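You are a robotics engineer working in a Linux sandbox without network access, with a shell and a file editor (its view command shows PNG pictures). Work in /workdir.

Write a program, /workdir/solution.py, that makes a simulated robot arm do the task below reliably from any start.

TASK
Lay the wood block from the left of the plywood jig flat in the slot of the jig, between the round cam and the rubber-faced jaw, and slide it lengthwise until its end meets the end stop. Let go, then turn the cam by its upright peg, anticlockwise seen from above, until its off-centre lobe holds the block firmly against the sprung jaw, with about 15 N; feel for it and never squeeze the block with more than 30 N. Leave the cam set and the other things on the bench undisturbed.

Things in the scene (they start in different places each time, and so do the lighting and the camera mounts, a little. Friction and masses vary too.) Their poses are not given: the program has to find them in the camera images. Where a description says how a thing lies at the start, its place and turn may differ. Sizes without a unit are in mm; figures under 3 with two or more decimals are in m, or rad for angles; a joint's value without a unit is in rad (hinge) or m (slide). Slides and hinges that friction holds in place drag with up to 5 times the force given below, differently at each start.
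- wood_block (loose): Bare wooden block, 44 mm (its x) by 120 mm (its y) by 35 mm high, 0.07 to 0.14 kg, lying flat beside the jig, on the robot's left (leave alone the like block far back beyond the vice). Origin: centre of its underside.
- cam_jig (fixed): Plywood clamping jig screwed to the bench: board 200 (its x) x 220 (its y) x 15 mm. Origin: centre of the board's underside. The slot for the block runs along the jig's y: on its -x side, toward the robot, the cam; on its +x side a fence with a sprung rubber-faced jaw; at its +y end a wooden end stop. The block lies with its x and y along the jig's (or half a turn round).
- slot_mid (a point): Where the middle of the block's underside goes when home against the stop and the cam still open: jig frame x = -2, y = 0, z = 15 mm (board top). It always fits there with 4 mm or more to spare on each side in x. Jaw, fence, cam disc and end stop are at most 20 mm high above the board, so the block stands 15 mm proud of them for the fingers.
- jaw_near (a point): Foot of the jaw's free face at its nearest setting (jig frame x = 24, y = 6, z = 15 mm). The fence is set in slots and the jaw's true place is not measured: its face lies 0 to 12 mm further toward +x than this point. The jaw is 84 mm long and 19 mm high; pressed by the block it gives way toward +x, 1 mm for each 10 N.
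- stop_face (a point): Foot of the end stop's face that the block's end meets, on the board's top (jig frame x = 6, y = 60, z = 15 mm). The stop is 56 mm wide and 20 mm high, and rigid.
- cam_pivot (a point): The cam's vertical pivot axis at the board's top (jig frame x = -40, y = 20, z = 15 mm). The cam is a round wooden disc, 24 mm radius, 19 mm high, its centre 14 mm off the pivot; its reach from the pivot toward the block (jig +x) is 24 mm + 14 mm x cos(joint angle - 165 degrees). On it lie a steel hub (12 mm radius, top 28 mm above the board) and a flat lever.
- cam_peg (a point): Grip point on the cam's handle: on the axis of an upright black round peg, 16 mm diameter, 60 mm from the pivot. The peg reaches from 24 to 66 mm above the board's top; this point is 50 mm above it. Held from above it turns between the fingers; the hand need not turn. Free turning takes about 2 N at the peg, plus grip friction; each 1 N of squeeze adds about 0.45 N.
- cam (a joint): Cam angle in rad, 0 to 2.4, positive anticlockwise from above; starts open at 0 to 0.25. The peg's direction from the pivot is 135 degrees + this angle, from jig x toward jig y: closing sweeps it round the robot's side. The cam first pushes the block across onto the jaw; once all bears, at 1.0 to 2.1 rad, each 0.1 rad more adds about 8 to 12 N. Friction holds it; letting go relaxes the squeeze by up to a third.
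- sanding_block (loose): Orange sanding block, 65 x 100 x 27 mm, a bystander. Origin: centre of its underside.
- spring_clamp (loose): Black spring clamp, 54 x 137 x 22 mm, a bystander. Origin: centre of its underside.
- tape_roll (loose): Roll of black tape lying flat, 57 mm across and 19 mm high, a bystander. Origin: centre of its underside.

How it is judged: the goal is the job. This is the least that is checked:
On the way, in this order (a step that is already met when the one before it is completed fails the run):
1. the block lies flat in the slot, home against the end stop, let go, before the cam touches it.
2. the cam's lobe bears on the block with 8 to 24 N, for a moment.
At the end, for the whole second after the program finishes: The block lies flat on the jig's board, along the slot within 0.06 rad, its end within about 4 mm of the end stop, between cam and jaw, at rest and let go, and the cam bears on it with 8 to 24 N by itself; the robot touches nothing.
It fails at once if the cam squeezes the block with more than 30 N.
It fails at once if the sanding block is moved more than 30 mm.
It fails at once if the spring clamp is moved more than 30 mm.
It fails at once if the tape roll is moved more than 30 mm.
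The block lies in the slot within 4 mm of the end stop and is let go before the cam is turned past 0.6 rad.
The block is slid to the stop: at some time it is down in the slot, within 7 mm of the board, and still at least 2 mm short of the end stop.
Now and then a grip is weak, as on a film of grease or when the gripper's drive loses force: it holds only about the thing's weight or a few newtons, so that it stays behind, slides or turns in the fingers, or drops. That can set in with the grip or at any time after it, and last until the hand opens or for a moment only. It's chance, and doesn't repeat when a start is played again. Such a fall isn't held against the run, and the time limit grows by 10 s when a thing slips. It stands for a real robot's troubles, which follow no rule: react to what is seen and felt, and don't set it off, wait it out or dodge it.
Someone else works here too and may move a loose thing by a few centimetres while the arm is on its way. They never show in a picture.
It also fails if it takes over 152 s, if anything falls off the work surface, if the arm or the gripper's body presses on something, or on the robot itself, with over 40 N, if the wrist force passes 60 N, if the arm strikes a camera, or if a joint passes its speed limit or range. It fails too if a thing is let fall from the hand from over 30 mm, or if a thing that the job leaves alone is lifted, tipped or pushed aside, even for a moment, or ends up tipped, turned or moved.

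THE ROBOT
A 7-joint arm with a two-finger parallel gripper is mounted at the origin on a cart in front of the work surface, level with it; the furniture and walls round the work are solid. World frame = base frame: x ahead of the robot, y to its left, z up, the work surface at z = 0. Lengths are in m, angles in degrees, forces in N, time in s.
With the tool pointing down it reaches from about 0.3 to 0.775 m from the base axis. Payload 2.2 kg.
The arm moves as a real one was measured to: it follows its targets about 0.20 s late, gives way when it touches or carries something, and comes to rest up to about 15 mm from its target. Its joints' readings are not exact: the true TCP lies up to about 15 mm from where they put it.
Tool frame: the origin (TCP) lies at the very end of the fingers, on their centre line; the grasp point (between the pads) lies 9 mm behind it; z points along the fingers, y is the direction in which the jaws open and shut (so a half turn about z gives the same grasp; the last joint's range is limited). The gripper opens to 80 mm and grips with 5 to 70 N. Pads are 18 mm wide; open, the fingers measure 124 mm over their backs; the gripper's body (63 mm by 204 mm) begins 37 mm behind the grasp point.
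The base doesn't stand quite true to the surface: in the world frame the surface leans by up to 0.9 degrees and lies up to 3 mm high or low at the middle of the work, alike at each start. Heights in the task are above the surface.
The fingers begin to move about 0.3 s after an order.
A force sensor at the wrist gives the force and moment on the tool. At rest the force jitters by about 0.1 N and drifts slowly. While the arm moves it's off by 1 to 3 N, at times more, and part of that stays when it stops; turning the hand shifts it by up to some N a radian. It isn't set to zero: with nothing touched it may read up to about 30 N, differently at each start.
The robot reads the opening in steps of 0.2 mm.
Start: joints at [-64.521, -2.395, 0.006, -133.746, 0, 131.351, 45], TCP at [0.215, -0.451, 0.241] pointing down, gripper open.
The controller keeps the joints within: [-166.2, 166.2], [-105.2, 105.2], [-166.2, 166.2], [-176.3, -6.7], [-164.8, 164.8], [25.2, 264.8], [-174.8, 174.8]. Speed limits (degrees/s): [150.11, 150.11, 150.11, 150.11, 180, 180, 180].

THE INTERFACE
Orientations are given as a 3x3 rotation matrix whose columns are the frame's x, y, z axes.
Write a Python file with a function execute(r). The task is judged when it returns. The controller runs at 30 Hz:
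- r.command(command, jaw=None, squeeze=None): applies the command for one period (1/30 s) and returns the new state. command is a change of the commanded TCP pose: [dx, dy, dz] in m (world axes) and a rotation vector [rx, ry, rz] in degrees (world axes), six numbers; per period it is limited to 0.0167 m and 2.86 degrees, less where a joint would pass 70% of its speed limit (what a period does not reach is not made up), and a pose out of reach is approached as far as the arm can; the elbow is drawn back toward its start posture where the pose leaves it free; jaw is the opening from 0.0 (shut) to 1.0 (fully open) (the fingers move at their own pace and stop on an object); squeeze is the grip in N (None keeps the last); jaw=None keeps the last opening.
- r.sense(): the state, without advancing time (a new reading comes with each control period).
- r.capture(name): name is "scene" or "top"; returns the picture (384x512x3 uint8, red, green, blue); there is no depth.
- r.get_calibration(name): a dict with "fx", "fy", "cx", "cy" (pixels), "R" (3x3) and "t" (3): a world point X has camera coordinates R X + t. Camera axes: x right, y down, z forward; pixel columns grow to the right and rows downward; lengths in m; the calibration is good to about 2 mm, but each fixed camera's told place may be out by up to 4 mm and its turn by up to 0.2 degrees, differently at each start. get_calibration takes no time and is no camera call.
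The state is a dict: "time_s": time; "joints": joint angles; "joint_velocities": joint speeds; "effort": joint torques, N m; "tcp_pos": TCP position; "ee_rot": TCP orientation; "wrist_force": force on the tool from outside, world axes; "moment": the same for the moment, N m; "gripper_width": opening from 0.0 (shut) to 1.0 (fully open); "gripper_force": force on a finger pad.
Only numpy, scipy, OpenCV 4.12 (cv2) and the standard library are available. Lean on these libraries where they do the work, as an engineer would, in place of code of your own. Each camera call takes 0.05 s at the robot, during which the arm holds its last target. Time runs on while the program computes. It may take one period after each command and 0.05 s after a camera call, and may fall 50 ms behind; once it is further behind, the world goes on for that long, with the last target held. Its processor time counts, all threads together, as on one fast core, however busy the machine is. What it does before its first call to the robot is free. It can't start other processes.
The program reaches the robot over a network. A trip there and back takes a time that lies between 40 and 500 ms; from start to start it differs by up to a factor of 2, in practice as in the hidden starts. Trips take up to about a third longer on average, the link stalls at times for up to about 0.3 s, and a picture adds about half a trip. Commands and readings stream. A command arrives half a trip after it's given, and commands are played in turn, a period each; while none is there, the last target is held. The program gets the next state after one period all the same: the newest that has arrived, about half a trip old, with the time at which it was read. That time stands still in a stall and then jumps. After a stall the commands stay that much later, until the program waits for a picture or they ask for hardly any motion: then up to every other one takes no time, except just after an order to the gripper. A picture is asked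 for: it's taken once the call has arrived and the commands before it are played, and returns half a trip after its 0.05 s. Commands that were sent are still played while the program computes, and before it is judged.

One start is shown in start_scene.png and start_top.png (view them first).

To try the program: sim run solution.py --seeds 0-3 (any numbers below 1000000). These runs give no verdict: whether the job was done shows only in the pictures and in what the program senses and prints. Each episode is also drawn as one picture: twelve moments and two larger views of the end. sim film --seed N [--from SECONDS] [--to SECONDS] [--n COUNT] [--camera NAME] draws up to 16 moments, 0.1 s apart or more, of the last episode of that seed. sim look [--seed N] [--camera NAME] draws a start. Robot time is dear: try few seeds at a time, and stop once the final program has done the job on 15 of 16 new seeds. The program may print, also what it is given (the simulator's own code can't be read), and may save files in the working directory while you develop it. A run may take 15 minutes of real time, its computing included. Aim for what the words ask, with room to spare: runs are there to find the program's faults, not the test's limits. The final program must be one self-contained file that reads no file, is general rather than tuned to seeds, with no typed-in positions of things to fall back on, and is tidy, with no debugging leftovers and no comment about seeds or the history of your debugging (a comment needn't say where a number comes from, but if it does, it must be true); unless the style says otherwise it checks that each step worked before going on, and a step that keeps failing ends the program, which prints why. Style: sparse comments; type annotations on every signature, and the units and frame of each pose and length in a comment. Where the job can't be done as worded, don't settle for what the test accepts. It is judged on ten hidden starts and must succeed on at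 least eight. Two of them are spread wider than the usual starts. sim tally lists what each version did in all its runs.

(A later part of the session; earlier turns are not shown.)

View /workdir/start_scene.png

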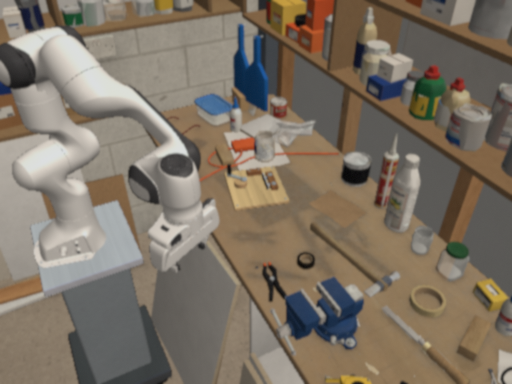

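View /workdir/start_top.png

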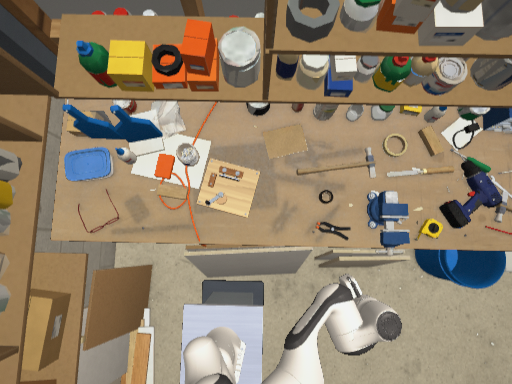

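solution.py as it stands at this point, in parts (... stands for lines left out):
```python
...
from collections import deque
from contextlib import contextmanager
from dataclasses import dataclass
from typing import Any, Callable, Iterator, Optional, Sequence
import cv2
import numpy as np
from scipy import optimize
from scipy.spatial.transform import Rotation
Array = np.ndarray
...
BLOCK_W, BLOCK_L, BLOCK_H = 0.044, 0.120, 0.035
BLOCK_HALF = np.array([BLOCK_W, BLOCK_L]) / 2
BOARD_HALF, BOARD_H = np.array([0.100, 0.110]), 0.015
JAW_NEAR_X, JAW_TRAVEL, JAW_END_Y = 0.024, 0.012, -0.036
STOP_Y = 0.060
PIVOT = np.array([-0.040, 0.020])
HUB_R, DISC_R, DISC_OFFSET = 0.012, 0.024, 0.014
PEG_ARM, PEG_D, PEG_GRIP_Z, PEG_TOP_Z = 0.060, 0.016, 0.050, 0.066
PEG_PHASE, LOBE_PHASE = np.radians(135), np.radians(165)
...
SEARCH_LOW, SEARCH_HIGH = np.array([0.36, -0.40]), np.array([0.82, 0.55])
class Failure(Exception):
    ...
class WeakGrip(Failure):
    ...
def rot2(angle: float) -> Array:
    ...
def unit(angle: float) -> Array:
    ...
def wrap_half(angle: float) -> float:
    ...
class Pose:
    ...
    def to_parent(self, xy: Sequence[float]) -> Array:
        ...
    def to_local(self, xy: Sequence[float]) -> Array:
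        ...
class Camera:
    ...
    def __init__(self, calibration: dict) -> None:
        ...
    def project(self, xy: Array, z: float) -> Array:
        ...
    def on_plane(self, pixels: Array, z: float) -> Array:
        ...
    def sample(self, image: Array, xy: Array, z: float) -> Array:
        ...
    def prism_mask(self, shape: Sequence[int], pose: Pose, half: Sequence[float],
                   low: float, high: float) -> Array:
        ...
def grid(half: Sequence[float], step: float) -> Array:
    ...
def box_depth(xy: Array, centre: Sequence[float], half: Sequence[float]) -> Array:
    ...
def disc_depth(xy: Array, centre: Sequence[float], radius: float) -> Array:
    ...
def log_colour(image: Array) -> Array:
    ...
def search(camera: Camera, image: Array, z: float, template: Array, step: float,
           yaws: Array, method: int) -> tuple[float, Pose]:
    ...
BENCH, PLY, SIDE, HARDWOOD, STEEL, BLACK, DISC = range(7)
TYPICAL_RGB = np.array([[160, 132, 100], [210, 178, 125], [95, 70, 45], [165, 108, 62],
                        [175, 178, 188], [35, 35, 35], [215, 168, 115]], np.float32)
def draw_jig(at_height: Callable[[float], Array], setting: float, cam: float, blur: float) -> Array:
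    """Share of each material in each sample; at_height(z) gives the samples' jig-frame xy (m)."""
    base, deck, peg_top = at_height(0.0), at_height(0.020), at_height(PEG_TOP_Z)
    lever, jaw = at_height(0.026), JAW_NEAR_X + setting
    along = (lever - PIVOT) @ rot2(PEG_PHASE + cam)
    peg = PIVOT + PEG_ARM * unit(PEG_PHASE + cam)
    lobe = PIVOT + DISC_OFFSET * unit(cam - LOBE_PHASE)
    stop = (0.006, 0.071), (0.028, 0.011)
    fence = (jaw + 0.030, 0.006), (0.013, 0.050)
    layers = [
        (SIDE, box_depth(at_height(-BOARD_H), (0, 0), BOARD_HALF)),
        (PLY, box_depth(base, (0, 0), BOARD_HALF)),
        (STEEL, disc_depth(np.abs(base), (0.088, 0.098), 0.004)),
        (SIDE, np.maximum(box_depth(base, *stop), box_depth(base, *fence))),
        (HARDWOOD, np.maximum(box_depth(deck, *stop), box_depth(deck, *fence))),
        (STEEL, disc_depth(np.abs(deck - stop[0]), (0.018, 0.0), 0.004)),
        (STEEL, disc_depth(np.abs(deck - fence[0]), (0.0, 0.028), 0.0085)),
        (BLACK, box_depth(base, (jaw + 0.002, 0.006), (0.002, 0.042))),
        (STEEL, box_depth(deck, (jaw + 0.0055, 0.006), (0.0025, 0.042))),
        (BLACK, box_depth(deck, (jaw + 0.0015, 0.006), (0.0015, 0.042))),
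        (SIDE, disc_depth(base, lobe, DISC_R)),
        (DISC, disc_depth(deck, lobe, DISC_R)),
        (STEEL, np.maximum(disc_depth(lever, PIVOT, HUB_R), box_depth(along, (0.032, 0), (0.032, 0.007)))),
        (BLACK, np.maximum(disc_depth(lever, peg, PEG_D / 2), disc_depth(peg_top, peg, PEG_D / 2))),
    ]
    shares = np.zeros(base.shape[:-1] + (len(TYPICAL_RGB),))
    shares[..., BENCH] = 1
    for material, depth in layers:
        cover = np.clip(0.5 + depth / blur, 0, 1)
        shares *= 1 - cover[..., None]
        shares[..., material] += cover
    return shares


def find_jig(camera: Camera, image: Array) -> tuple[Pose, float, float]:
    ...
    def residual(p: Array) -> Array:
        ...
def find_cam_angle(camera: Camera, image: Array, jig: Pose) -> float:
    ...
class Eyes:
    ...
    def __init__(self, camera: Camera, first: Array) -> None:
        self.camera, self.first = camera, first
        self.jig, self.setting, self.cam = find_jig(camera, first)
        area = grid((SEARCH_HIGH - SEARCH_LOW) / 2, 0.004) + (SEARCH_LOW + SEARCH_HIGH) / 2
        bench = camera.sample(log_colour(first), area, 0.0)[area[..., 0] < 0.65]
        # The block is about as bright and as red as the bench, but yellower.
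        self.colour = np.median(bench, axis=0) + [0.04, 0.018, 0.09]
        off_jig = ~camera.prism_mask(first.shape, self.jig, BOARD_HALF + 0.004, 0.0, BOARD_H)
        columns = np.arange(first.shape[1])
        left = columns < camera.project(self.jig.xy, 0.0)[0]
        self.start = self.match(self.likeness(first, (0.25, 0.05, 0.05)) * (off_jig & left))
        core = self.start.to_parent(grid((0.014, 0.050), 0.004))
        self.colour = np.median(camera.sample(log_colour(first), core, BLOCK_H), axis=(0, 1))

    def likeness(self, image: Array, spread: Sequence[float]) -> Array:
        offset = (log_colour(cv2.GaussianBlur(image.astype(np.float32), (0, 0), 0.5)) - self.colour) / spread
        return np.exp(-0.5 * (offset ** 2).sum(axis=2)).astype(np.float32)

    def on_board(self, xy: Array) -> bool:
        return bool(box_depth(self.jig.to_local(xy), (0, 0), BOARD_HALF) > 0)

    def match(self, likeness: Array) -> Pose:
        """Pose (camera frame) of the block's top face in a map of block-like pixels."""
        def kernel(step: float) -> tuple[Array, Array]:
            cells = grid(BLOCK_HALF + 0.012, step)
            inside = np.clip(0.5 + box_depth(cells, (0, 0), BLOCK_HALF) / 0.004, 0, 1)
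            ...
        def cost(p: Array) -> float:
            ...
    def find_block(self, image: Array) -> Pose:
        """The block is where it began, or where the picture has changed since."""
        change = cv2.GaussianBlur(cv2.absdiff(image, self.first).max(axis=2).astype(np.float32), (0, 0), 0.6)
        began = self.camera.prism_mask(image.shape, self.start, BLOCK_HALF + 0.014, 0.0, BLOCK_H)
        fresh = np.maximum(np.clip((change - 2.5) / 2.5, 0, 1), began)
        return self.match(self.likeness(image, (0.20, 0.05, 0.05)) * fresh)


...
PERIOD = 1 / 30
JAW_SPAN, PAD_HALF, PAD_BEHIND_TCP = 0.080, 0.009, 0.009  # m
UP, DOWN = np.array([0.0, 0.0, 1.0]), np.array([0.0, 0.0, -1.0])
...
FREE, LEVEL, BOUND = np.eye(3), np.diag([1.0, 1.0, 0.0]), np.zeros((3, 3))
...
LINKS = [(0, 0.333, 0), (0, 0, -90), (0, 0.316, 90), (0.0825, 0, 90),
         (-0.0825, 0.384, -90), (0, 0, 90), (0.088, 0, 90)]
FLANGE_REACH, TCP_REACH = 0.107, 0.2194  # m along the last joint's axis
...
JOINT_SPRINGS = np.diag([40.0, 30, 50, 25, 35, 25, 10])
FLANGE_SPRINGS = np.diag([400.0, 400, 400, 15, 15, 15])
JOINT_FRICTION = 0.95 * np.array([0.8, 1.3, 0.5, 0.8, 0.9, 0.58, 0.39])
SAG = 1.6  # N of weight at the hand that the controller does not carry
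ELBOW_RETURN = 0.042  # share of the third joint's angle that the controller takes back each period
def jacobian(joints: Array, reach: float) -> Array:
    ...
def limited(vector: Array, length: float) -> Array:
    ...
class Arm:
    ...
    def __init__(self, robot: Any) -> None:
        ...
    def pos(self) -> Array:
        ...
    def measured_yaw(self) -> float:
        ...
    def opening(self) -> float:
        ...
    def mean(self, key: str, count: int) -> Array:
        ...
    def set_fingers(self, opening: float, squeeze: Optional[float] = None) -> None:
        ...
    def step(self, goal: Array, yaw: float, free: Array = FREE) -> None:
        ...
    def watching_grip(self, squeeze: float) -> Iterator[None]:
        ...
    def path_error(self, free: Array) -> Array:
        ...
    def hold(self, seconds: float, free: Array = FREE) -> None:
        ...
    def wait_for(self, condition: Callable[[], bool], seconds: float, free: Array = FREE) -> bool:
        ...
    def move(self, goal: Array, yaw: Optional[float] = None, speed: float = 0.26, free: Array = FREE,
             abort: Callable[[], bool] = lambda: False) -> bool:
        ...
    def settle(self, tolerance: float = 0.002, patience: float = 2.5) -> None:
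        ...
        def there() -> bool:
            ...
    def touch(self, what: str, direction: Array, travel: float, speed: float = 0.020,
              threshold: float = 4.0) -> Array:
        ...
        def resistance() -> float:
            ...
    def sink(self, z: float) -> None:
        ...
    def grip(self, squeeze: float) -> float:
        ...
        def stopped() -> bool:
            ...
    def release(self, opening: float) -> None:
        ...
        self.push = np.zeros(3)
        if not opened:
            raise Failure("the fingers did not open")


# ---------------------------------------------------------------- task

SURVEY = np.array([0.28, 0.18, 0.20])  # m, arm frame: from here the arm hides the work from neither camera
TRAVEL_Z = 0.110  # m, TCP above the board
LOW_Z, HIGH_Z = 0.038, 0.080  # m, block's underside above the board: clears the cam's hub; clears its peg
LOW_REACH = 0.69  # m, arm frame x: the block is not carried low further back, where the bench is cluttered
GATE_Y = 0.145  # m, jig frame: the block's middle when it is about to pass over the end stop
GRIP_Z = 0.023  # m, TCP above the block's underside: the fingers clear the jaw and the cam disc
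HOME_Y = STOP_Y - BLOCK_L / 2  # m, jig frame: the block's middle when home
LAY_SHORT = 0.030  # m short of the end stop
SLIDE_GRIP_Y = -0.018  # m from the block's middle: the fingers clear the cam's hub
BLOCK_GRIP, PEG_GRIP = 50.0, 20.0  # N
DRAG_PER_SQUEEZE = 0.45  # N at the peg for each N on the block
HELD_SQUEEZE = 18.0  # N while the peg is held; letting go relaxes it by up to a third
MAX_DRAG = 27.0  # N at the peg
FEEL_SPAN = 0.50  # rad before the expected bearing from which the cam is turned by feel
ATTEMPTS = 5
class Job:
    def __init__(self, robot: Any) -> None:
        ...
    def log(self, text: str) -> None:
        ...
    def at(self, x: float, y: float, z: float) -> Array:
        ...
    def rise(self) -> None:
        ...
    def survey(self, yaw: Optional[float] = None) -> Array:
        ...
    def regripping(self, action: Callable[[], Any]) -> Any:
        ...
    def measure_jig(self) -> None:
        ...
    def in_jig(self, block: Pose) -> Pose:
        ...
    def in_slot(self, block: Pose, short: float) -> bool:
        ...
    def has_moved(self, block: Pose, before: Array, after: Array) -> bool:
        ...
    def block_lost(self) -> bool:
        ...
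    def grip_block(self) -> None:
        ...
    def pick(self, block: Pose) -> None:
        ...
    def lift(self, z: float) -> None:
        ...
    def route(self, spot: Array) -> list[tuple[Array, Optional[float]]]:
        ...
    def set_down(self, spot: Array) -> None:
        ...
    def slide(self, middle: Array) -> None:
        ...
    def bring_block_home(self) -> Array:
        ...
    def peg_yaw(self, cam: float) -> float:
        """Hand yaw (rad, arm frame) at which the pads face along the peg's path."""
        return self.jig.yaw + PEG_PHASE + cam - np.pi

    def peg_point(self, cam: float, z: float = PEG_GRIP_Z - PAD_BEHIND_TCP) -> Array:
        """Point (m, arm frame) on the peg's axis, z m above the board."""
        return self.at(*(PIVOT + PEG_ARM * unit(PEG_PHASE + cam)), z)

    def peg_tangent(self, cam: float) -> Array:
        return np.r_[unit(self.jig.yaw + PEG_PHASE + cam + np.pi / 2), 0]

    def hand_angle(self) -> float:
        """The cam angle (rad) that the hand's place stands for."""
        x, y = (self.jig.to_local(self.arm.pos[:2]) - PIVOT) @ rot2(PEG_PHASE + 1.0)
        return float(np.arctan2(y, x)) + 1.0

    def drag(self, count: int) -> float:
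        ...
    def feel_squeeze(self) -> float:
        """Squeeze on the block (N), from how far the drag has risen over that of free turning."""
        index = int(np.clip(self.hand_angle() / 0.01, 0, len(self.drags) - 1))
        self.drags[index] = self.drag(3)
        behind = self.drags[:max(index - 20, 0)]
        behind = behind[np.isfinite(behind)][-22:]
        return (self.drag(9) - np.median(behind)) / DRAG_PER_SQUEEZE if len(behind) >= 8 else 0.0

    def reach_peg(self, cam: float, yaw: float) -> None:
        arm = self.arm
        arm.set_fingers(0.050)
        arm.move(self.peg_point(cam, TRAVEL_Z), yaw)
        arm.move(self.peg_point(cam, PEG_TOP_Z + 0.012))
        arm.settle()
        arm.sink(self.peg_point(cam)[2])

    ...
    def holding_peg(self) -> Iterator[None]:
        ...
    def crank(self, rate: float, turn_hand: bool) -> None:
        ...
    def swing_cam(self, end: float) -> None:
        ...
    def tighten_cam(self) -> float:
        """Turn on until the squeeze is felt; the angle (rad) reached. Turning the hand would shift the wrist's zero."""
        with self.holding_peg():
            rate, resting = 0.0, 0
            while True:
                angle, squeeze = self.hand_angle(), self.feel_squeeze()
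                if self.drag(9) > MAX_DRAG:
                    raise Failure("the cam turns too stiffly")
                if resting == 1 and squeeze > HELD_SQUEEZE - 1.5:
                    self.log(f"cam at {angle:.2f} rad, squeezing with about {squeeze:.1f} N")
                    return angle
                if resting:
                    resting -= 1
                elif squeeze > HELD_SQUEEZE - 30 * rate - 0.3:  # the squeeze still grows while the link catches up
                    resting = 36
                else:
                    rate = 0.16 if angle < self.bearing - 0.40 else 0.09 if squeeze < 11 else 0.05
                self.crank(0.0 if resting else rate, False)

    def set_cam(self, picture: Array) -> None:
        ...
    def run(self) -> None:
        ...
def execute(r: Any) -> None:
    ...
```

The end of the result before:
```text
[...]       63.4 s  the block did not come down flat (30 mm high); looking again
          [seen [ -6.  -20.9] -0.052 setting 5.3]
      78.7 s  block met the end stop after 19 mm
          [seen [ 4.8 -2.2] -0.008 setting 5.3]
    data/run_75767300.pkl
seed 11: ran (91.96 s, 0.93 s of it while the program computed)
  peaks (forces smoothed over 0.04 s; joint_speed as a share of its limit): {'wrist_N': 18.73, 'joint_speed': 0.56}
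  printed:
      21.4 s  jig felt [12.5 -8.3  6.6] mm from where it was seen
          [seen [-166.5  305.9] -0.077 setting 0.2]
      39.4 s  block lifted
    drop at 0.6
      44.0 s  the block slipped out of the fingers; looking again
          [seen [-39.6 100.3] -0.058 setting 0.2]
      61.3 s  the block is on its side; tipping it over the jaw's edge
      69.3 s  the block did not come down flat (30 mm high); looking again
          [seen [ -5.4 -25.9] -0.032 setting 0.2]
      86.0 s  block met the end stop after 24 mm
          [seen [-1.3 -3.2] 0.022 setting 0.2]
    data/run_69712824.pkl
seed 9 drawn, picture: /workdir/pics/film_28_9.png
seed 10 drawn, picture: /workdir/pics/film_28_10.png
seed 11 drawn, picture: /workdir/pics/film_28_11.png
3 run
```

```bash
cd /workdir; sed -i 's/np.array(\[0.28, 0.18, 0.20\])/np.array([0.27, 0.20, 0.24])/' p2.py
python3 - <<'E'
def edit(f,prs):
    s=open(f).read()
    for a,b in prs:
        assert s.count(a)==1,a
        s=s.replace(a,b)
    open(f,'w').write(s)
edit('p1.py',[("    stop = (0.006, 0.071), (0.028, 0.011)\n","    stop = (0.006, 0.071), (0.028, 0.011)  # m, jig frame: centre and half sizes\n"),
("        self.jig, self.setting, self.cam = find_jig(camera, first)\n","        self.jig, self.setting, self.cam = find_jig(camera, first)  # camera frame; m; rad\n"),
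("(off_jig & left))\n","(off_jig & left))  # camera frame\n"),
("    def on_board(self, xy: Array) -> bool:\n","    def on_board(self, xy: Array) -> bool:\n        \"\"\"Whether a point (m, camera frame) lies over the jig's board.\"\"\"\n"),
('"""The block is where it began, or where the picture has changed since."""','"""Block pose (camera frame): it is where it began, or where the picture has changed since."""')])
edit('p2.py',[('''        """Turn on until the squeeze is felt; the angle (rad) reached. Turning the hand would shift the wrist's zero."""''','''        """Turn until the squeeze is felt; the angle (rad) reached. The hand's yaw stays, to keep the wrist's zero."""'''),
("    def reach_peg(self, cam: float, yaw: float) -> None:\n","    def reach_peg(self, cam: float, yaw: float) -> None:\n        \"\"\"Put the open fingers round the peg: cam angle and hand yaw (arm frame) in rad.\"\"\"\n"),
("    def peg_tangent(self, cam: float) -> Array:\n","    def peg_tangent(self, cam: float) -> Array:\n        \"\"\"Direction (arm frame) in which the peg moves to close the cam.\"\"\"\n")])
E
cat p1.py p2.py > solution.py; python3 - <<'E'
import ast
s=open('/workdir/solution.py').read()
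for n in ast.walk(ast.parse(s)):
    if isinstance(n,ast.FunctionDef) and (n.returns is None or any(a.annotation is None and a.arg!='self' for a in n.args.args)): print('unannotated',n.name)
print(len(s.splitlines()),max(map(len,s.splitlines())))
E
sed -n '/^# -* task/,$p' solution.py; sim tally | tail -4
```

```bash
cd /workdir; sim run solution.py --seeds 100-103
```

```text
875 119
# ---------------------------------------------------------------- task

SURVEY = np.array([0.27, 0.20, 0.24])  # m, arm frame: from here the arm hides the work from neither camera
TRAVEL_Z = 0.110  # m, TCP above the board
LOW_Z, HIGH_Z = 0.038, 0.080  # m, block's underside above the board: clears the cam's hub; clears its peg
LOW_REACH = 0.69  # m, arm frame x: the block is not carried low further back, where the bench is cluttered
GATE_Y = 0.145  # m, jig frame: the block's middle when it is about to pass over the end stop
GRIP_Z = 0.023  # m, TCP above the block's underside: the fingers clear the jaw and the cam disc
HOME_Y = STOP_Y - BLOCK_L / 2  # m, jig frame: the block's middle when home
LAY_SHORT = 0.030  # m short of the end stop
SLIDE_GRIP_Y = -0.018  # m from the block's middle: the fingers clear the cam's hub
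BLOCK_GRIP, PEG_GRIP = 50.0, 20.0  # N
DRAG_PER_SQUEEZE = 0.45  # N at the peg for each N on the block
HELD_SQUEEZE = 18.0  # N while the peg is held; letting go relaxes it by up to a third
MAX_DRAG = 27.0  # N at the peg
FEEL_SPAN = 0.50  # rad before the expected bearing from which the cam is turned by feel
ATTEMPTS = 5


class Job:
    def __init__(self, robot: Any) -> None:
        self.robot, self.arm = robot, Arm(robot)
        self.scene = Camera(robot.get_calibration("scene"))
        self.eyes = Eyes(Camera(robot.get_calibration("top")), robot.capture("top"))
        self.jaw_x = JAW_NEAR_X + self.eyes.setting  # m, jig frame
        # The jig's pose and the height of its board's top: m, arm frame. measure_jig corrects both.
        self.jig, self.board_z = Pose(self.eyes.jig.xy.copy(), self.eyes.jig.yaw), BOARD_H
        self.slot_yaw = self.jig.yaw + np.pi / 2
        self.across, self.along = np.r_[unit(self.jig.yaw), 0], np.r_[unit(self.slot_yaw), 0]
        # Cam angle (rad) at which, by the picture, block and jaw begin to bear.
        self.bearing = LOBE_PHASE - np.arccos((self.jaw_x - BLOCK_W - PIVOT[0] - DISC_R) / DISC_OFFSET)
        self.wrist_zero = np.zeros(3), np.zeros(3)  # N and N m, just before the peg is gripped
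        self.wanted = self.ahead = 0.0  # rad, see crank
        self.drags = np.full(300, np.nan)  # N at the peg, for each 0.01 rad the cam has passed

    def log(self, text: str) -> None:
        print(f"{self.arm.state['time_s']:6.1f} s  {text}")

    def at(self, x: float, y: float, z: float) -> Array:
        """Jig-frame point (m) in the arm frame."""
        return np.r_[self.jig.to_parent((x, y)), self.board_z + z]

    def rise(self) -> None:
        if self.arm.goal[2] < self.board_z + TRAVEL_Z:
            self.arm.move(np.r_[self.arm.goal[:2], self.board_z + TRAVEL_Z])

    def survey(self, yaw: Optional[float] = None) -> Array:
        """Stand clear and take the top picture."""
        self.rise()
        self.arm.move(SURVEY, yaw)
        return self.robot.capture("top")

    def regripping(self, action: Callable[[], Any]) -> Any:
        """Run an action that grips and lets go, and run it again if its grip went weak."""
        for _ in range(ATTEMPTS):
            try:
                return action()
            except WeakGrip as trouble:
                self.log(f"{trouble}; gripping again")
        raise Failure("the grip keeps going weak")

    def measure_jig(self) -> None:
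        """Feel the board's top, the jaw's face and the jaw's end with the shut fingers."""
        arm, lane, skim = self.arm, self.jaw_x - 0.030, 0.009  # m, jig frame
        self.rise()
        arm.set_fingers(0.0, 40.0)
        arm.move(self.at(lane, -0.065, TRAVEL_Z), self.jig.yaw)
        arm.move(self.at(lane, -0.065, 0.028))
        arm.settle(0.004)
        self.board_z = arm.touch("the board", DOWN, 0.060, 0.022)[2]

        arm.move(self.at(lane, -0.065, skim))
        arm.move(self.at(lane, -0.020, skim), speed=0.05)
        arm.settle(0.003)
        face = self.jig.to_local(arm.touch("the jaw's face", self.across, 0.055)[:2])[0] + PAD_HALF
        self.jig.xy = self.jig.to_parent((face - self.jaw_x, 0.0))

        arm.move(self.at(self.jaw_x - 0.026, -0.030, skim))
        arm.move(self.at(self.jaw_x - 0.020, -0.070, skim), self.slot_yaw)
        arm.move(self.at(self.jaw_x - 0.001, -0.070, skim))
        arm.settle(0.003)
        end = self.jig.to_local(arm.touch("the jaw's end", self.along, 0.060)[:2])[1] + PAD_HALF
        self.jig.xy = self.jig.to_parent((0.0, end - JAW_END_Y))
        arm.move(arm.goal - 0.006 * self.along)

        offset = np.r_[self.jig.xy - self.eyes.jig.xy, self.board_z - BOARD_H]
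        self.log(f"jig felt {np.round(offset * 1000, 1)} mm from where it was seen")
        if np.abs(offset).max() > 0.028:
            raise Failure("what was felt does not fit the picture")

    # ---- the block

    def in_jig(self, block: Pose) -> Pose:
        """A camera-frame pose in the jig frame."""
        return Pose(self.eyes.jig.to_local(block.xy), wrap_half(block.yaw - self.eyes.jig.yaw))

    def in_slot(self, block: Pose, short: float) -> bool:
        """Whether the block (camera frame) is seen in the slot, at most `short` m from the stop."""
        local = self.in_jig(block)
        between = PIVOT[0] + HUB_R - 0.005 < local.xy[0] - BLOCK_W / 2 < self.jaw_x - BLOCK_W + 0.005
        return between and -short < local.xy[1] - HOME_Y < 0.004 and abs(local.yaw) < 0.15

    def has_moved(self, block: Pose, before: Array, after: Array) -> bool:
        """Compare two scene pictures where the block (camera frame) shows from under the hand."""
        floor = BOARD_H * self.eyes.on_board(block.xy)
        tip = floor + BLOCK_H + 0.010  # m above the bench
        patch = self.scene.prism_mask(after.shape, block, BLOCK_HALF + 0.006, floor, floor + BLOCK_H)
        patch &= ~self.scene.prism_mask(after.shape, block, (0.075, 0.022), tip - 0.008, tip + 0.06)
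        patch &= ~self.scene.prism_mask(after.shape, block, (0.112, 0.042), tip + 0.036, tip + 0.40)
        rows, cols = np.nonzero(patch)
        changed = [np.sum(np.abs(after[rows, cols].astype(int) - before[rows + i, cols + j]).max(axis=1) > 10)
                   for i in (-1, 0, 1) for j in (-1, 0, 1)]
        return min(changed) > 0.10 * len(rows)

    def block_lost(self) -> bool:
        return self.arm.opening < BLOCK_H - 0.004

    def grip_block(self) -> None:
        """Shut on the block. One that has fallen and does not lie flat is put where it will drop flat."""
        width = self.arm.grip(BLOCK_GRIP)
        if abs(width - BLOCK_H) < 0.003:
            self.log("the block is on its side; tipping it over the jaw's edge")
            self.set_down(np.array([self.jaw_x - 0.0045, -0.026]))
            raise Failure("the block lay on its side")
        if BLOCK_W + 0.003 < width < BLOCK_W + 0.016:
            self.log("the block leans on something; moving it to the bare board")
            self.set_down(np.array([self.jaw_x - 0.040, -0.070]))
            raise Failure("the block lay askew")
        if abs(width - BLOCK_W) > 0.003:
            self.arm.release(max(0.064, width))
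            raise Failure(f"the fingers shut to {width * 1000:.0f} mm, not on the block's width")

    def pick(self, block: Pose) -> None:
        """Feel for the top of the block (camera frame), check that it is still there, and grip its middle."""
        arm = self.arm
        before = self.robot.capture("scene")
        # The offset felt at the jig is mostly the arm's own, so it swings round with the base joint.
        swing = np.arctan2(*block.xy[::-1]) - np.arctan2(*self.eyes.jig.xy[::-1])
        xy = block.xy + rot2(swing) @ (self.jig.xy - self.eyes.jig.xy)  # m, arm frame
        top = self.board_z + BLOCK_H - BOARD_H * (not self.eyes.on_board(block.xy))
        near_jig = box_depth(self.in_jig(block).xy, (0, 0), BOARD_HALF) > -BLOCK_L / 2
        above = 0.045 if near_jig else 0.020
        arm.set_fingers(0.0, 40.0)
        arm.move(np.r_[xy, self.board_z + TRAVEL_Z], block.yaw + np.pi / 2)
        arm.move(np.r_[xy, top + above])
        arm.settle(0.003)
        top = arm.touch("the block's top", DOWN, above + 0.020)[2]
        arm.move(np.r_[xy, top + 0.010])
        arm.hold(0.3)
        arm.set_fingers(0.074)
        arm.hold(0.2)
        if self.has_moved(block, before, self.robot.capture("scene")):
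            raise Failure("the block has been moved")
        arm.release(0.074)
        arm.settle()
        self.regripping(lambda: self.lift(top - BLOCK_H + GRIP_Z))
        self.log("block lifted")

    def lift(self, z: float) -> None:
        """Grip the block under the open fingers at a TCP height (m, arm frame) and raise it."""
        arm = self.arm
        arm.sink(z)
        self.grip_block()
        spot = arm.goal
        arm.push = 1.0 * UP
        try:
            with arm.watching_grip(BLOCK_GRIP):
                arm.move(np.r_[spot[:2], self.board_z + GRIP_Z + LOW_Z])
        except WeakGrip:
            arm.push = np.zeros(3)
            arm.move(spot + 0.022 * UP)
            arm.hold(0.5)
            arm.settle(0.004)
            if not self.block_lost():
                arm.move(spot)
                arm.settle(0.004, 1.5)
            arm.release(0.074)
            raise

    def route(self, spot: Array) -> list[tuple[Array, Optional[float]]]:
        """TCP positions (m, arm frame) and yaws that carry the block to over a spot (m, jig frame).

        Low and along the slot where there is room, since a block that slips there lands flat.
        """
        here, low, high = self.arm.goal[:2], GRIP_Z + LOW_Z, GRIP_Z + HIGH_Z
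        far_corners = self.jig.to_parent((spot[0], GATE_Y) + BLOCK_HALF * [[1, 1], [1, -1]])
        if self.jig.to_local(here)[1] > GATE_Y and far_corners[:, 0].max() < LOW_REACH:
            way = [(np.r_[here, self.board_z + low], None), (self.at(spot[0], GATE_Y, low), self.slot_yaw)]
        else:
            way = [(np.r_[here, self.board_z + high], None), (self.at(*spot, high), self.slot_yaw)]
        return way + [(self.at(*spot, low), None)]

    def set_down(self, spot: Array) -> None:
        """Carry the block until its middle is over a spot (m, jig frame), lower it by feel and let go."""
        arm = self.arm
        arm.push = 1.0 * UP
        try:
            if all(arm.move(goal, yaw, abort=self.block_lost) for goal, yaw in self.route(spot)):
                arm.settle(0.0015)
            if self.block_lost():
                raise Failure("the block slipped out of the fingers")
            height = arm.touch("the board under the block", DOWN, LOW_Z + 0.016, 0.025)[2] - self.board_z - GRIP_Z
            if self.block_lost() or abs(height) > 0.005:
                raise Failure(f"the block did not come down flat ({height * 1000:.0f} mm high)")
        finally:
            arm.push = np.zeros(3)
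            if not self.block_lost():
                arm.release(0.074)

    def slide(self, middle: Array) -> None:
        """Grip the block lying in the slot (middle: m, jig frame), slide it to the stop and let go."""
        arm, grip_y = self.arm, middle[1] + SLIDE_GRIP_Y
        arm.move(self.at(middle[0], grip_y, GRIP_Z))
        arm.settle(0.002, 1.5)
        self.grip_block()
        try:
            with arm.watching_grip(BLOCK_GRIP):
                arm.move(self.at(self.jaw_x - BLOCK_W / 2 - 0.0025, grip_y, GRIP_Z), free=LEVEL)
                arm.hold(0.4, BOUND)
                contact = arm.touch("the end stop", self.along, HOME_Y - middle[1] + 0.028, 0.018, 6.0)
            arm.push = 2.5 * self.along
            arm.hold(0.2, BOUND)
        finally:
            arm.release(0.066)
        self.log(f"block met the end stop after {(self.jig.to_local(contact[:2])[1] - grip_y) * 1000:.0f} mm")

    def bring_block_home(self) -> Array:
        """Returns the top picture that shows the block home."""
        arm, picture = self.arm, self.survey()
        for _ in range(ATTEMPTS):
            block = self.eyes.find_block(picture)
            try:
                if self.in_slot(block, 0.055):
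                    middle = self.in_jig(block).xy
                    arm.set_fingers(0.070)
                    arm.move(self.at(middle[0], middle[1] + SLIDE_GRIP_Y, TRAVEL_Z), self.slot_yaw)
                    arm.move(self.at(middle[0], middle[1] + SLIDE_GRIP_Y, BLOCK_H + 0.015))
                    arm.settle()
                    arm.sink(self.board_z + GRIP_Z)
                else:
                    middle = np.array([(PIVOT[0] + HUB_R + self.jaw_x) / 2, HOME_Y - LAY_SHORT])
                    self.pick(block)
                    self.set_down(middle)
                    self.log("block laid in the slot")
                self.regripping(lambda: self.slide(middle))
            except Failure as trouble:
                self.log(f"{trouble}; looking again")
                picture = self.survey()
                continue
            picture = self.survey(self.peg_yaw(self.eyes.cam))
            if self.in_slot(self.eyes.find_block(picture), 0.006):
                return picture
            self.log("the block is not seen at the end stop")
        raise Failure("the block could not be brought home to the end stop")

    # ---- the cam

    def peg_yaw(self, cam: float) -> float:
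        """Hand yaw (rad, arm frame) at which the pads face along the peg's path."""
        return self.jig.yaw + PEG_PHASE + cam - np.pi

    def peg_point(self, cam: float, z: float = PEG_GRIP_Z - PAD_BEHIND_TCP) -> Array:
        """Point (m, arm frame) on the peg's axis, z m above the board."""
        return self.at(*(PIVOT + PEG_ARM * unit(PEG_PHASE + cam)), z)

    def peg_tangent(self, cam: float) -> Array:
        """Direction (arm frame) in which the peg moves to close the cam."""
        return np.r_[unit(self.jig.yaw + PEG_PHASE + cam + np.pi / 2), 0]

    def hand_angle(self) -> float:
        """The cam angle (rad) that the hand's place stands for."""
        x, y = (self.jig.to_local(self.arm.pos[:2]) - PIVOT) @ rot2(PEG_PHASE + 1.0)
        return float(np.arctan2(y, x)) + 1.0

    def drag(self, count: int) -> float:
        """The hand's whole torque on the cam, its twist on the peg included, as N at the peg."""
        force = self.wrist_zero[0] - self.arm.mean("wrist_force", count)
        moment = self.wrist_zero[1] - self.arm.mean("moment", count)
        return float(force @ self.peg_tangent(self.hand_angle()) + moment[2] / PEG_ARM)

    def feel_squeeze(self) -> float:
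        """Squeeze on the block (N), from how far the drag has risen over that of free turning."""
        index = int(np.clip(self.hand_angle() / 0.01, 0, len(self.drags) - 1))
        self.drags[index] = self.drag(3)
        behind = self.drags[:max(index - 20, 0)]
        behind = behind[np.isfinite(behind)][-22:]
        return (self.drag(9) - np.median(behind)) / DRAG_PER_SQUEEZE if len(behind) >= 8 else 0.0

    def reach_peg(self, cam: float, yaw: float) -> None:
        """Put the open fingers round the peg: cam angle and hand yaw (arm frame) in rad."""
        arm = self.arm
        arm.set_fingers(0.050)
        arm.move(self.peg_point(cam, TRAVEL_Z), yaw)
        arm.move(self.peg_point(cam, PEG_TOP_Z + 0.012))
        arm.settle()
        arm.sink(self.peg_point(cam)[2])

    @contextmanager
    def holding_peg(self) -> Iterator[None]:
        """Zero the wrist and grip the peg; afterwards ease off and let go."""
        arm = self.arm
        arm.hold(0.3)
        self.wrist_zero = arm.mean("wrist_force", 9), arm.mean("moment", 9)
        try:
            if abs(arm.grip(PEG_GRIP) - PEG_D) > 0.003:
                raise Failure("the fingers missed the peg")
            self.wanted = self.ahead = self.hand_angle()
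            with arm.watching_grip(PEG_GRIP):
                yield
        finally:
            arm.push = np.zeros(3)
            arm.hold(0.2, BOUND)
            arm.move(np.r_[arm.pos[:2], arm.goal[2]], free=BOUND)
            arm.release(max(0.050, arm.opening))

    def crank(self, rate: float, turn_hand: bool) -> None:
        """One period of turning (rad/s). The goal stays just `ahead` of the peg; the rest of `wanted` is force."""
        arm, angle = self.arm, self.hand_angle()
        if abs(arm.opening - PEG_D) > 0.003:
            raise Failure("the peg slipped in the fingers")
        if angle > 2.35 or self.wanted > angle + 1.1:
            raise Failure(f"the cam stands at {angle:.2f} rad without bearing as it should")
        if rate:
            self.wanted += rate * PERIOD
            self.ahead = max(self.ahead, min(self.wanted, angle + 0.7 * rate + 0.02))
            arm.push = 30.0 * (self.wanted - self.ahead) * self.peg_tangent(self.ahead)
        arm.step(self.peg_point(self.ahead), self.peg_yaw(self.ahead) if turn_hand else arm.yaw, BOUND)

    def swing_cam(self, end: float) -> None:
        """Turn the free cam to about an angle (rad), the hand turning with it."""
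        with self.holding_peg():
            while self.hand_angle() < end - 0.15:
                if np.linalg.norm(self.arm.mean("wrist_force", 6) - self.wrist_zero[0]) > 20.0:
                    raise Failure("the cam does not turn freely")
                self.crank(0.25, True)

    def tighten_cam(self) -> float:
        """Turn until the squeeze is felt; the angle (rad) reached. The hand's yaw stays, to keep the wrist's zero."""
        with self.holding_peg():
            rate, resting = 0.0, 0
            while True:
                angle, squeeze = self.hand_angle(), self.feel_squeeze()
                if self.drag(9) > MAX_DRAG:
                    raise Failure("the cam turns too stiffly")
                if resting == 1 and squeeze > HELD_SQUEEZE - 1.5:
                    self.log(f"cam at {angle:.2f} rad, squeezing with about {squeeze:.1f} N")
                    return angle
                if resting:
                    resting -= 1
                elif squeeze > HELD_SQUEEZE - 30 * rate - 0.3:  # the squeeze still grows while the link catches up
                    resting = 36
                else:
                    rate = 0.16 if angle < self.bearing - 0.40 else 0.09 if squeeze < 11 else 0.05
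                self.crank(0.0 if resting else rate, False)

    def set_cam(self, picture: Array) -> None:
        feel_from, feel_yaw = self.bearing - FEEL_SPAN, self.peg_yaw(self.bearing - 0.05)
        cam = find_cam_angle(self.eyes.camera, picture, self.eyes.jig)
        for _ in range(ATTEMPTS):
            reached = None
            try:
                if cam < feel_from - 0.15:
                    self.reach_peg(cam, self.peg_yaw(cam))
                    self.regripping(lambda: self.swing_cam(feel_from))
                    self.arm.move(self.peg_point(self.hand_angle()), feel_yaw)
                    self.arm.hold(0.6)
                else:
                    self.reach_peg(cam, feel_yaw)
                reached = self.regripping(self.tighten_cam)
            except Failure as trouble:
                self.log(f"{trouble}; looking again")
            picture = self.survey()
            if not self.in_slot(self.eyes.find_block(picture), 0.007):
                raise Failure("the block is no longer seen at the end stop")
            cam = find_cam_angle(self.eyes.camera, picture, self.eyes.jig)
            if reached is not None and cam > reached - 0.08:
                self.log(f"done: block seen home, cam seen at {cam:.2f} rad")
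                return
        raise Failure("the cam could not be set")

    def run(self) -> None:
        try:
            self.measure_jig()
        except Failure as trouble:
            self.log(f"{trouble}; feeling again")
            self.measure_jig()
        self.set_cam(self.bring_block_home())


def execute(r: Any) -> None:
    try:
        Job(r).run()
    except Failure as trouble:
        print(f"Stopped: {trouble}")
version 7, dev.py: 4 runs, on seeds 5-8; peak wrist force 19 N, highest fall 2 mm, largest shift of a thing to be left alone 0 mm
version 8, dev2.py: 4 runs, on seeds 9-12; peak wrist force 19 N, highest fall 36 mm, largest shift of a thing to be left alone 0 mm
version 9, dev2.py: 3 runs, on seeds 9-11; peak wrist force 19 N, highest fall 36 mm, largest shift of a thing to be left alone 0 mm
The program as it stands hasn't run.
```

```text
seed 100: ran (90.37 s, 0.78 s of it while the program computed)
  peaks (forces smoothed over 0.04 s; joint_speed as a share of its limit): {'wrist_N': 16.81, 'joint_speed': 0.55}
  printed:
      19.5 s  jig felt [ 7.8 -1.9  4.8] mm from where it was seen
      35.2 s  block lifted
      43.2 s  block laid in the slot
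      51.0 s  block met the end stop after 28 mm
      84.0 s  cam at 1.85 rad, squeezing with about 18.2 N
      88.1 s  done: block seen home, cam seen at 1.87 rad
seed 101: ran (87.28 s, 0.77 s of it while the program computed)
  peaks (forces smoothed over 0.04 s; joint_speed as a share of its limit): {'wrist_N': 17.63, 'joint_speed': 0.58}
  printed:
      19.3 s  jig felt [ 6.6 -8.7  7.4] mm from where it was seen
      35.3 s  block lifted
      43.0 s  block laid in the slot
      50.8 s  block met the end stop after 29 mm
      80.9 s  cam at 1.27 rad, squeezing with about 18.1 N
      85.1 s  done: block seen home, cam seen at 1.27 rad
seed 102: ran (105.85 s, 0.85 s of it while the program computed)
  peaks (forces smoothed over 0.04 s; joint_speed as a share of its limit): {'wrist_N': 19.04, 'joint_speed': 0.58}; upsets: ['wood_block was moved 26 mm at 25.6 s']
  printed:
      19.3 s  jig felt [  1.7 -12.6   7.6] mm from where it was seen
      31.6 s  the block has been moved; looking again
      49.4 s  block lifted
      58.0 s  block laid in the slot
      66.2 s  block met the end stop after 27 mm
      99.0 s  cam at 1.62 rad, squeezing with about 17.9 N
     103.4 s  done: block seen home, cam seen at 1.64 rad
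seed 103: ran (110.6 s, 0.86 s of it while the program computed)
  peaks (forces smoothed over 0.04 s; joint_speed as a share of its limit): {'wrist_N': 20.48, 'joint_speed': 0.57}; upsets: ['wood_block was moved 18 mm at 26.5 s']
  printed:
      20.2 s  jig felt [  6.8 -16.4   6.2] mm from where it was seen
      32.7 s  the block has been moved; looking again
      51.2 s  block lifted
      59.3 s  block laid in the slot
      68.2 s  block met the end stop after 28 mm
     103.6 s  cam at 1.78 rad, squeezing with about 18.5 N
     108.0 s  done: block seen home, cam seen at 1.81 rad
seed 100 drawn, picture: /workdir/pics/film_32_100.png
seed 101 drawn, picture: /workdir/pics/film_32_101.png
seed 102 drawn, picture: /workdir/pics/film_32_102.png
seed 103 drawn, picture: /workdir/pics/film_32_103.png
4 run
```

View /workdir/pics/film_32_103.png

```bash
cd /workdir; sim run solution.py --seeds 104-109
```

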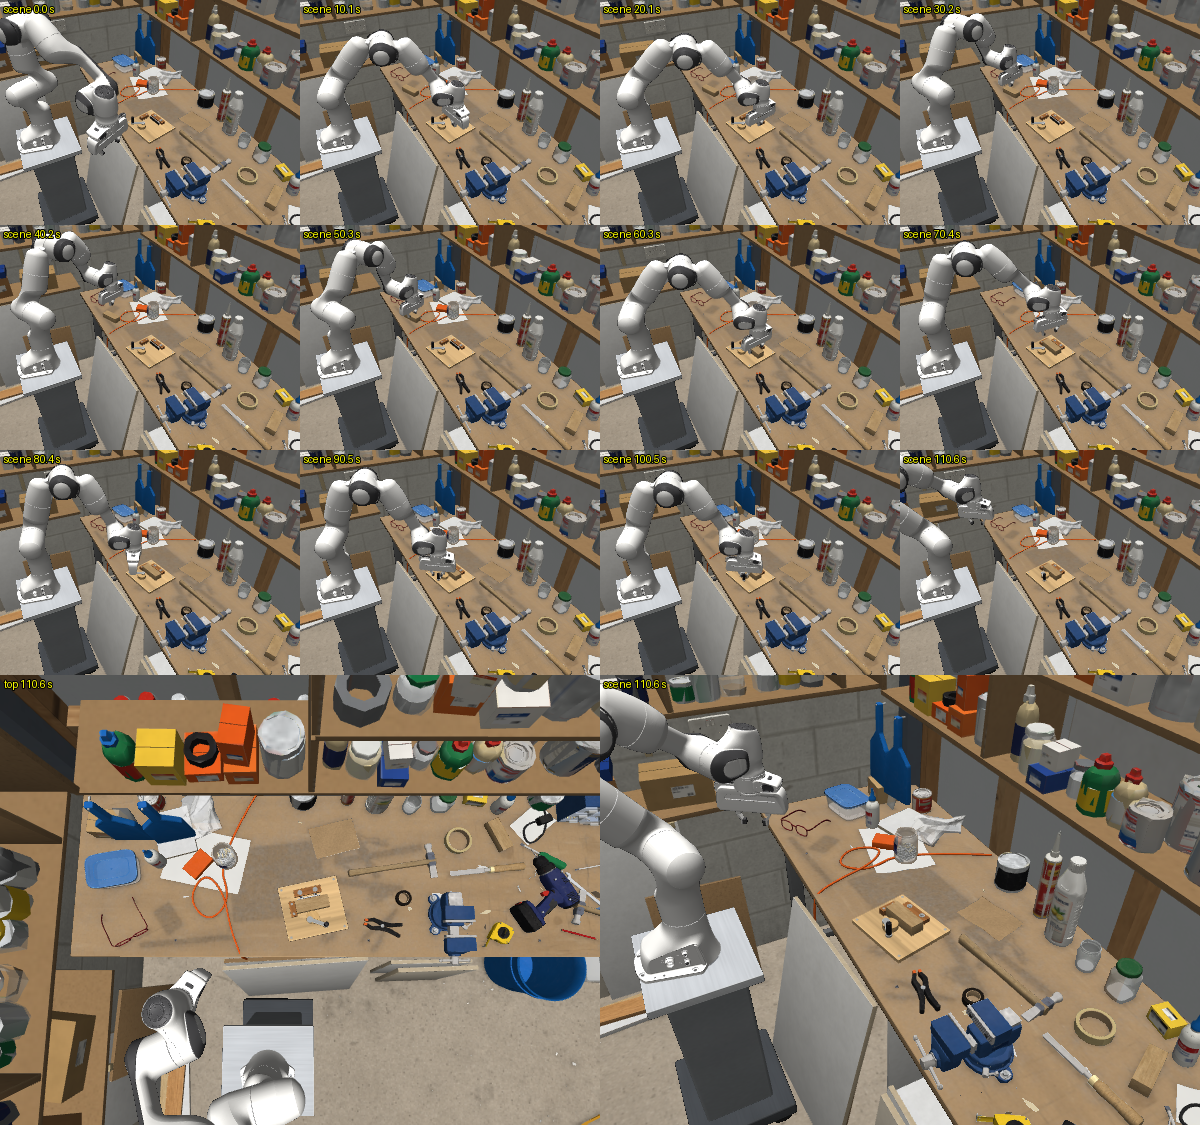

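```text
seed 104: ran (89.35 s, 0.72 s of it while the program computed)
  peaks (forces smoothed over 0.04 s; joint_speed as a share of its limit): {'wrist_N': 17.11, 'joint_speed': 0.53}
  printed:
      19.2 s  jig felt [12.4 -6.5  4.6] mm from where it was seen
      35.5 s  block lifted
      43.6 s  block laid in the slot
      51.4 s  block met the end stop after 30 mm
      83.2 s  cam at 1.34 rad, squeezing with about 18.2 N
      87.1 s  done: block seen home, cam seen at 1.37 rad
seed 105: ran (107.23 s, 0.78 s of it while the program computed)
  peaks (forces smoothed over 0.04 s; joint_speed as a share of its limit): {'wrist_N': 19.27, 'joint_speed': 0.49}; upsets: ['wood_block was moved 29 mm at 26.5 s']
  printed:
      20.3 s  jig felt [  5.8 -10.4   6.1] mm from where it was seen
      32.1 s  the block has been moved; looking again
      49.6 s  block lifted
      58.0 s  block laid in the slot
      66.5 s  block met the end stop after 28 mm
     100.7 s  cam at 1.35 rad, squeezing with about 17.9 N
     104.6 s  done: block seen home, cam seen at 1.40 rad
seed 106: ran (99.95 s, 0.77 s of it while the program computed)
  peaks (forces smoothed over 0.04 s; joint_speed as a share of its limit): {'wrist_N': 22.32, 'joint_speed': 0.55}
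  printed:
      21.4 s  jig felt [ 7.3 -4.2  4.8] mm from where it was seen
      38.8 s  block lifted
      48.5 s  block laid in the slot
      57.1 s  block met the end stop after 30 mm
      92.9 s  cam at 1.90 rad, squeezing with about 20.5 N
      97.3 s  done: block seen home, cam seen at 1.91 rad
seed 107: ran (91.12 s, 0.72 s of it while the program computed)
  peaks (forces smoothed over 0.04 s; joint_speed as a share of its limit): {'wrist_N': 18.66, 'joint_speed': 0.54}
  printed:
      20.0 s  jig felt [10.4 -4.1  5.5] mm from where it was seen
      35.9 s  block lifted
      44.6 s  block laid in the slot
      52.9 s  block met the end stop after 32 mm
      84.8 s  cam at 1.44 rad, squeezing with about 17.4 N
      88.8 s  done: block seen home, cam seen at 1.46 rad
seed 108: ran (104.07 s, 0.82 s of it while the program computed)
  peaks (forces smoothed over 0.04 s; joint_speed as a share of its limit): {'wrist_N': 16.41, 'joint_speed': 0.56}; upsets: ['wood_block was moved 27 mm at 25.7 s']
  printed:
      19.6 s  jig felt [ 6.2 -5.4  6.1] mm from where it was seen
      31.5 s  the block has been moved; looking again
      49.4 s  block lifted
      58.1 s  block laid in the slot
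      66.2 s  block met the end stop after 30 mm
      97.5 s  cam at 1.23 rad, squeezing with about 18.0 N
     101.7 s  done: block seen home, cam seen at 1.25 rad
seed 109: ran (95.38 s, 0.77 s of it while the program computed)
  peaks (forces smoothed over 0.04 s; joint_speed as a share of its limit): {'wrist_N': 15.89, 'joint_speed': 0.57}
  printed:
      20.5 s  jig felt [ 5.6 -1.9  7.9] mm from where it was seen
      38.3 s  block lifted
      47.5 s  block laid in the slot
      55.8 s  block met the end stop after 24 mm
      88.6 s  cam at 1.53 rad, squeezing with about 18.2 N
      92.9 s  done: block seen home, cam seen at 1.55 rad
seed 104 drawn, picture: /workdir/pics/film_38_104.png
seed 105 drawn, picture: /workdir/pics/film_38_105.png
seed 106 drawn, picture: /workdir/pics/film_38_106.png
seed 107 drawn, picture: /workdir/pics/film_38_107.png
seed 108 drawn, picture: /workdir/pics/film_38_108.png
seed 109 drawn, picture: /workdir/pics/film_38_109.png
6 run
```

```bash
cd /workdir; sim run solution.py --seeds 110-115; sim tally | tail -3; python3 - <<'E'
import cv2,glob
im=[]
for s in range(100,116):
    a=cv2.imread(sorted(glob.glob(f'pics/film_*_{s}.png'))[-1])[675+150:675+290,170:430]
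    a=cv2.resize(a,None,fx=1.85,fy=1.85,interpolation=cv2.INTER_CUBIC);cv2.putText(a,str(s),(5,250),0,.7,(0,0,0),2);im.append(a)
cv2.imwrite('z.png',cv2.vconcat([cv2.hconcat(im[i:i+4]) for i in range(0,16,4)]))
E
```

View /workdir/z.png

```text
seed 110: ran (88.5 s, 0.75 s of it while the program computed)
  peaks (forces smoothed over 0.04 s; joint_speed as a share of its limit): {'wrist_N': 14.89, 'joint_speed': 0.55}
  printed:
      19.2 s  jig felt [15.2 -8.1  8.1] mm from where it was seen
      35.9 s  block lifted
      43.7 s  block laid in the slot
      51.5 s  block met the end stop after 31 mm
      82.3 s  cam at 1.22 rad, squeezing with about 17.5 N
      86.4 s  done: block seen home, cam seen at 1.25 rad
seed 111: ran (92.03 s, 0.78 s of it while the program computed)
  peaks (forces smoothed over 0.04 s; joint_speed as a share of its limit): {'wrist_N': 17.19, 'joint_speed': 0.52}
  printed:
      19.7 s  jig felt [ 9.  -1.5  5.3] mm from where it was seen
      35.9 s  block lifted
      44.7 s  block laid in the slot
      52.7 s  block met the end stop after 30 mm
      85.6 s  cam at 1.72 rad, squeezing with about 18.0 N
      89.7 s  done: block seen home, cam seen at 1.73 rad
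seed 112: ran (98.52 s, 0.81 s of it while the program computed)
  peaks (forces smoothed over 0.04 s; joint_speed as a share of its limit): {'wrist_N': 20.07, 'joint_speed': 0.56}
  printed:
      19.7 s  jig felt [  3.4 -13.1   6.3] mm from where it was seen
      37.1 s  block lifted
      45.3 s  the block did not come down flat (6 mm high); looking again
      61.4 s  block met the end stop after 26 mm
      92.1 s  cam at 1.09 rad, squeezing with about 17.8 N
      96.2 s  done: block seen home, cam seen at 1.13 rad
seed 113: ran (96.34 s, 0.74 s of it while the program computed)
  peaks (forces smoothed over 0.04 s; joint_speed as a share of its limit): {'wrist_N': 19.37, 'joint_speed': 0.57}
  printed:
      20.1 s  jig felt [  3.5 -11.1   6.9] mm from where it was seen
      38.2 s  block lifted
      46.9 s  block laid in the slot
      55.7 s  block met the end stop after 32 mm
      89.4 s  cam at 1.45 rad, squeezing with about 19.7 N
      93.7 s  done: block seen home, cam seen at 1.45 rad
seed 114: ran (100.37 s, 0.75 s of it while the program computed)
  peaks (forces smoothed over 0.04 s; joint_speed as a share of its limit): {'wrist_N': 19.9, 'joint_speed': 0.57}
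  printed:
      19.9 s  jig felt [10.4 -3.7  5.4] mm from where it was seen
      39.6 s  the grip has gone weak; gripping again
      43.0 s  block lifted
      51.1 s  block laid in the slot
      59.3 s  block met the end stop after 25 mm
      93.6 s  cam at 1.56 rad, squeezing with about 18.8 N
      98.0 s  done: block seen home, cam seen at 1.56 rad
seed 115: ran (94.31 s, 0.76 s of it while the program computed)
  peaks (forces smoothed over 0.04 s; joint_speed as a share of its limit): {'wrist_N': 20.6, 'joint_speed': 0.51}
  printed:
      20.6 s  jig felt [ 9.1 -4.5  5.5] mm from where it was seen
      38.0 s  block lifted
      47.3 s  block laid in the slot
      56.1 s  block met the end stop after 30 mm
      87.7 s  cam at 1.06 rad, squeezing with about 19.5 N
      91.8 s  done: block seen home, cam seen at 1.08 rad
seed 110 drawn, picture: /workdir/pics/film_44_110.png
seed 111 drawn, picture: /workdir/pics/film_44_111.png
seed 112 drawn, picture: /workdir/pics/film_44_112.png
seed 113 drawn, picture: /workdir/pics/film_44_113.png
seed 114 drawn, picture: /workdir/pics/film_44_114.png
seed 115 drawn, picture: /workdir/pics/film_44_115.png
6 run
version 8, dev2.py: 4 runs, on seeds 9-12; peak wrist force 19 N, highest fall 36 mm, largest shift of a thing to be left alone 0 mm
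version 9, dev2.py: 3 runs, on seeds 9-11; peak wrist force 19 N, highest fall 36 mm, largest shift of a thing to be left alone 0 mm
version 10, solution.py as it stands: 16 runs, on seeds 100-115; peak wrist force 22 N, highest fall 0 mm, largest shift of a thing to be left alone 0 mm
```

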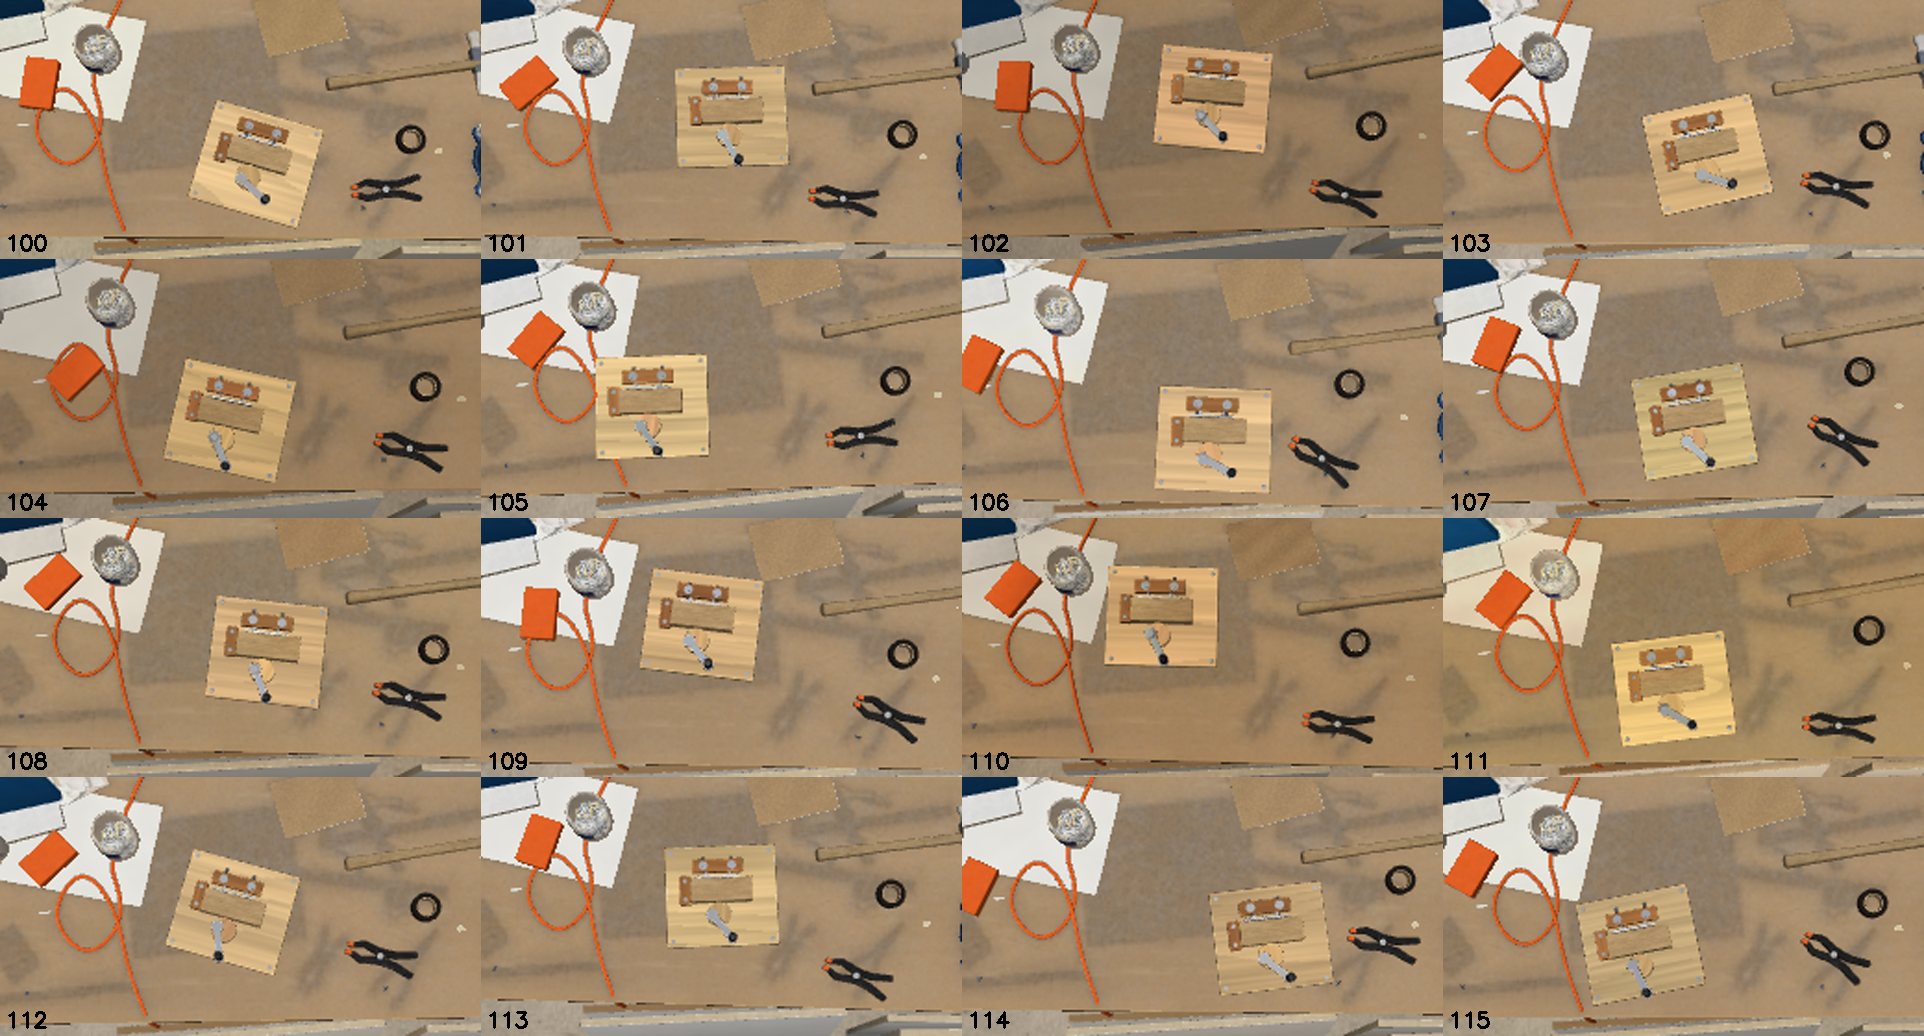

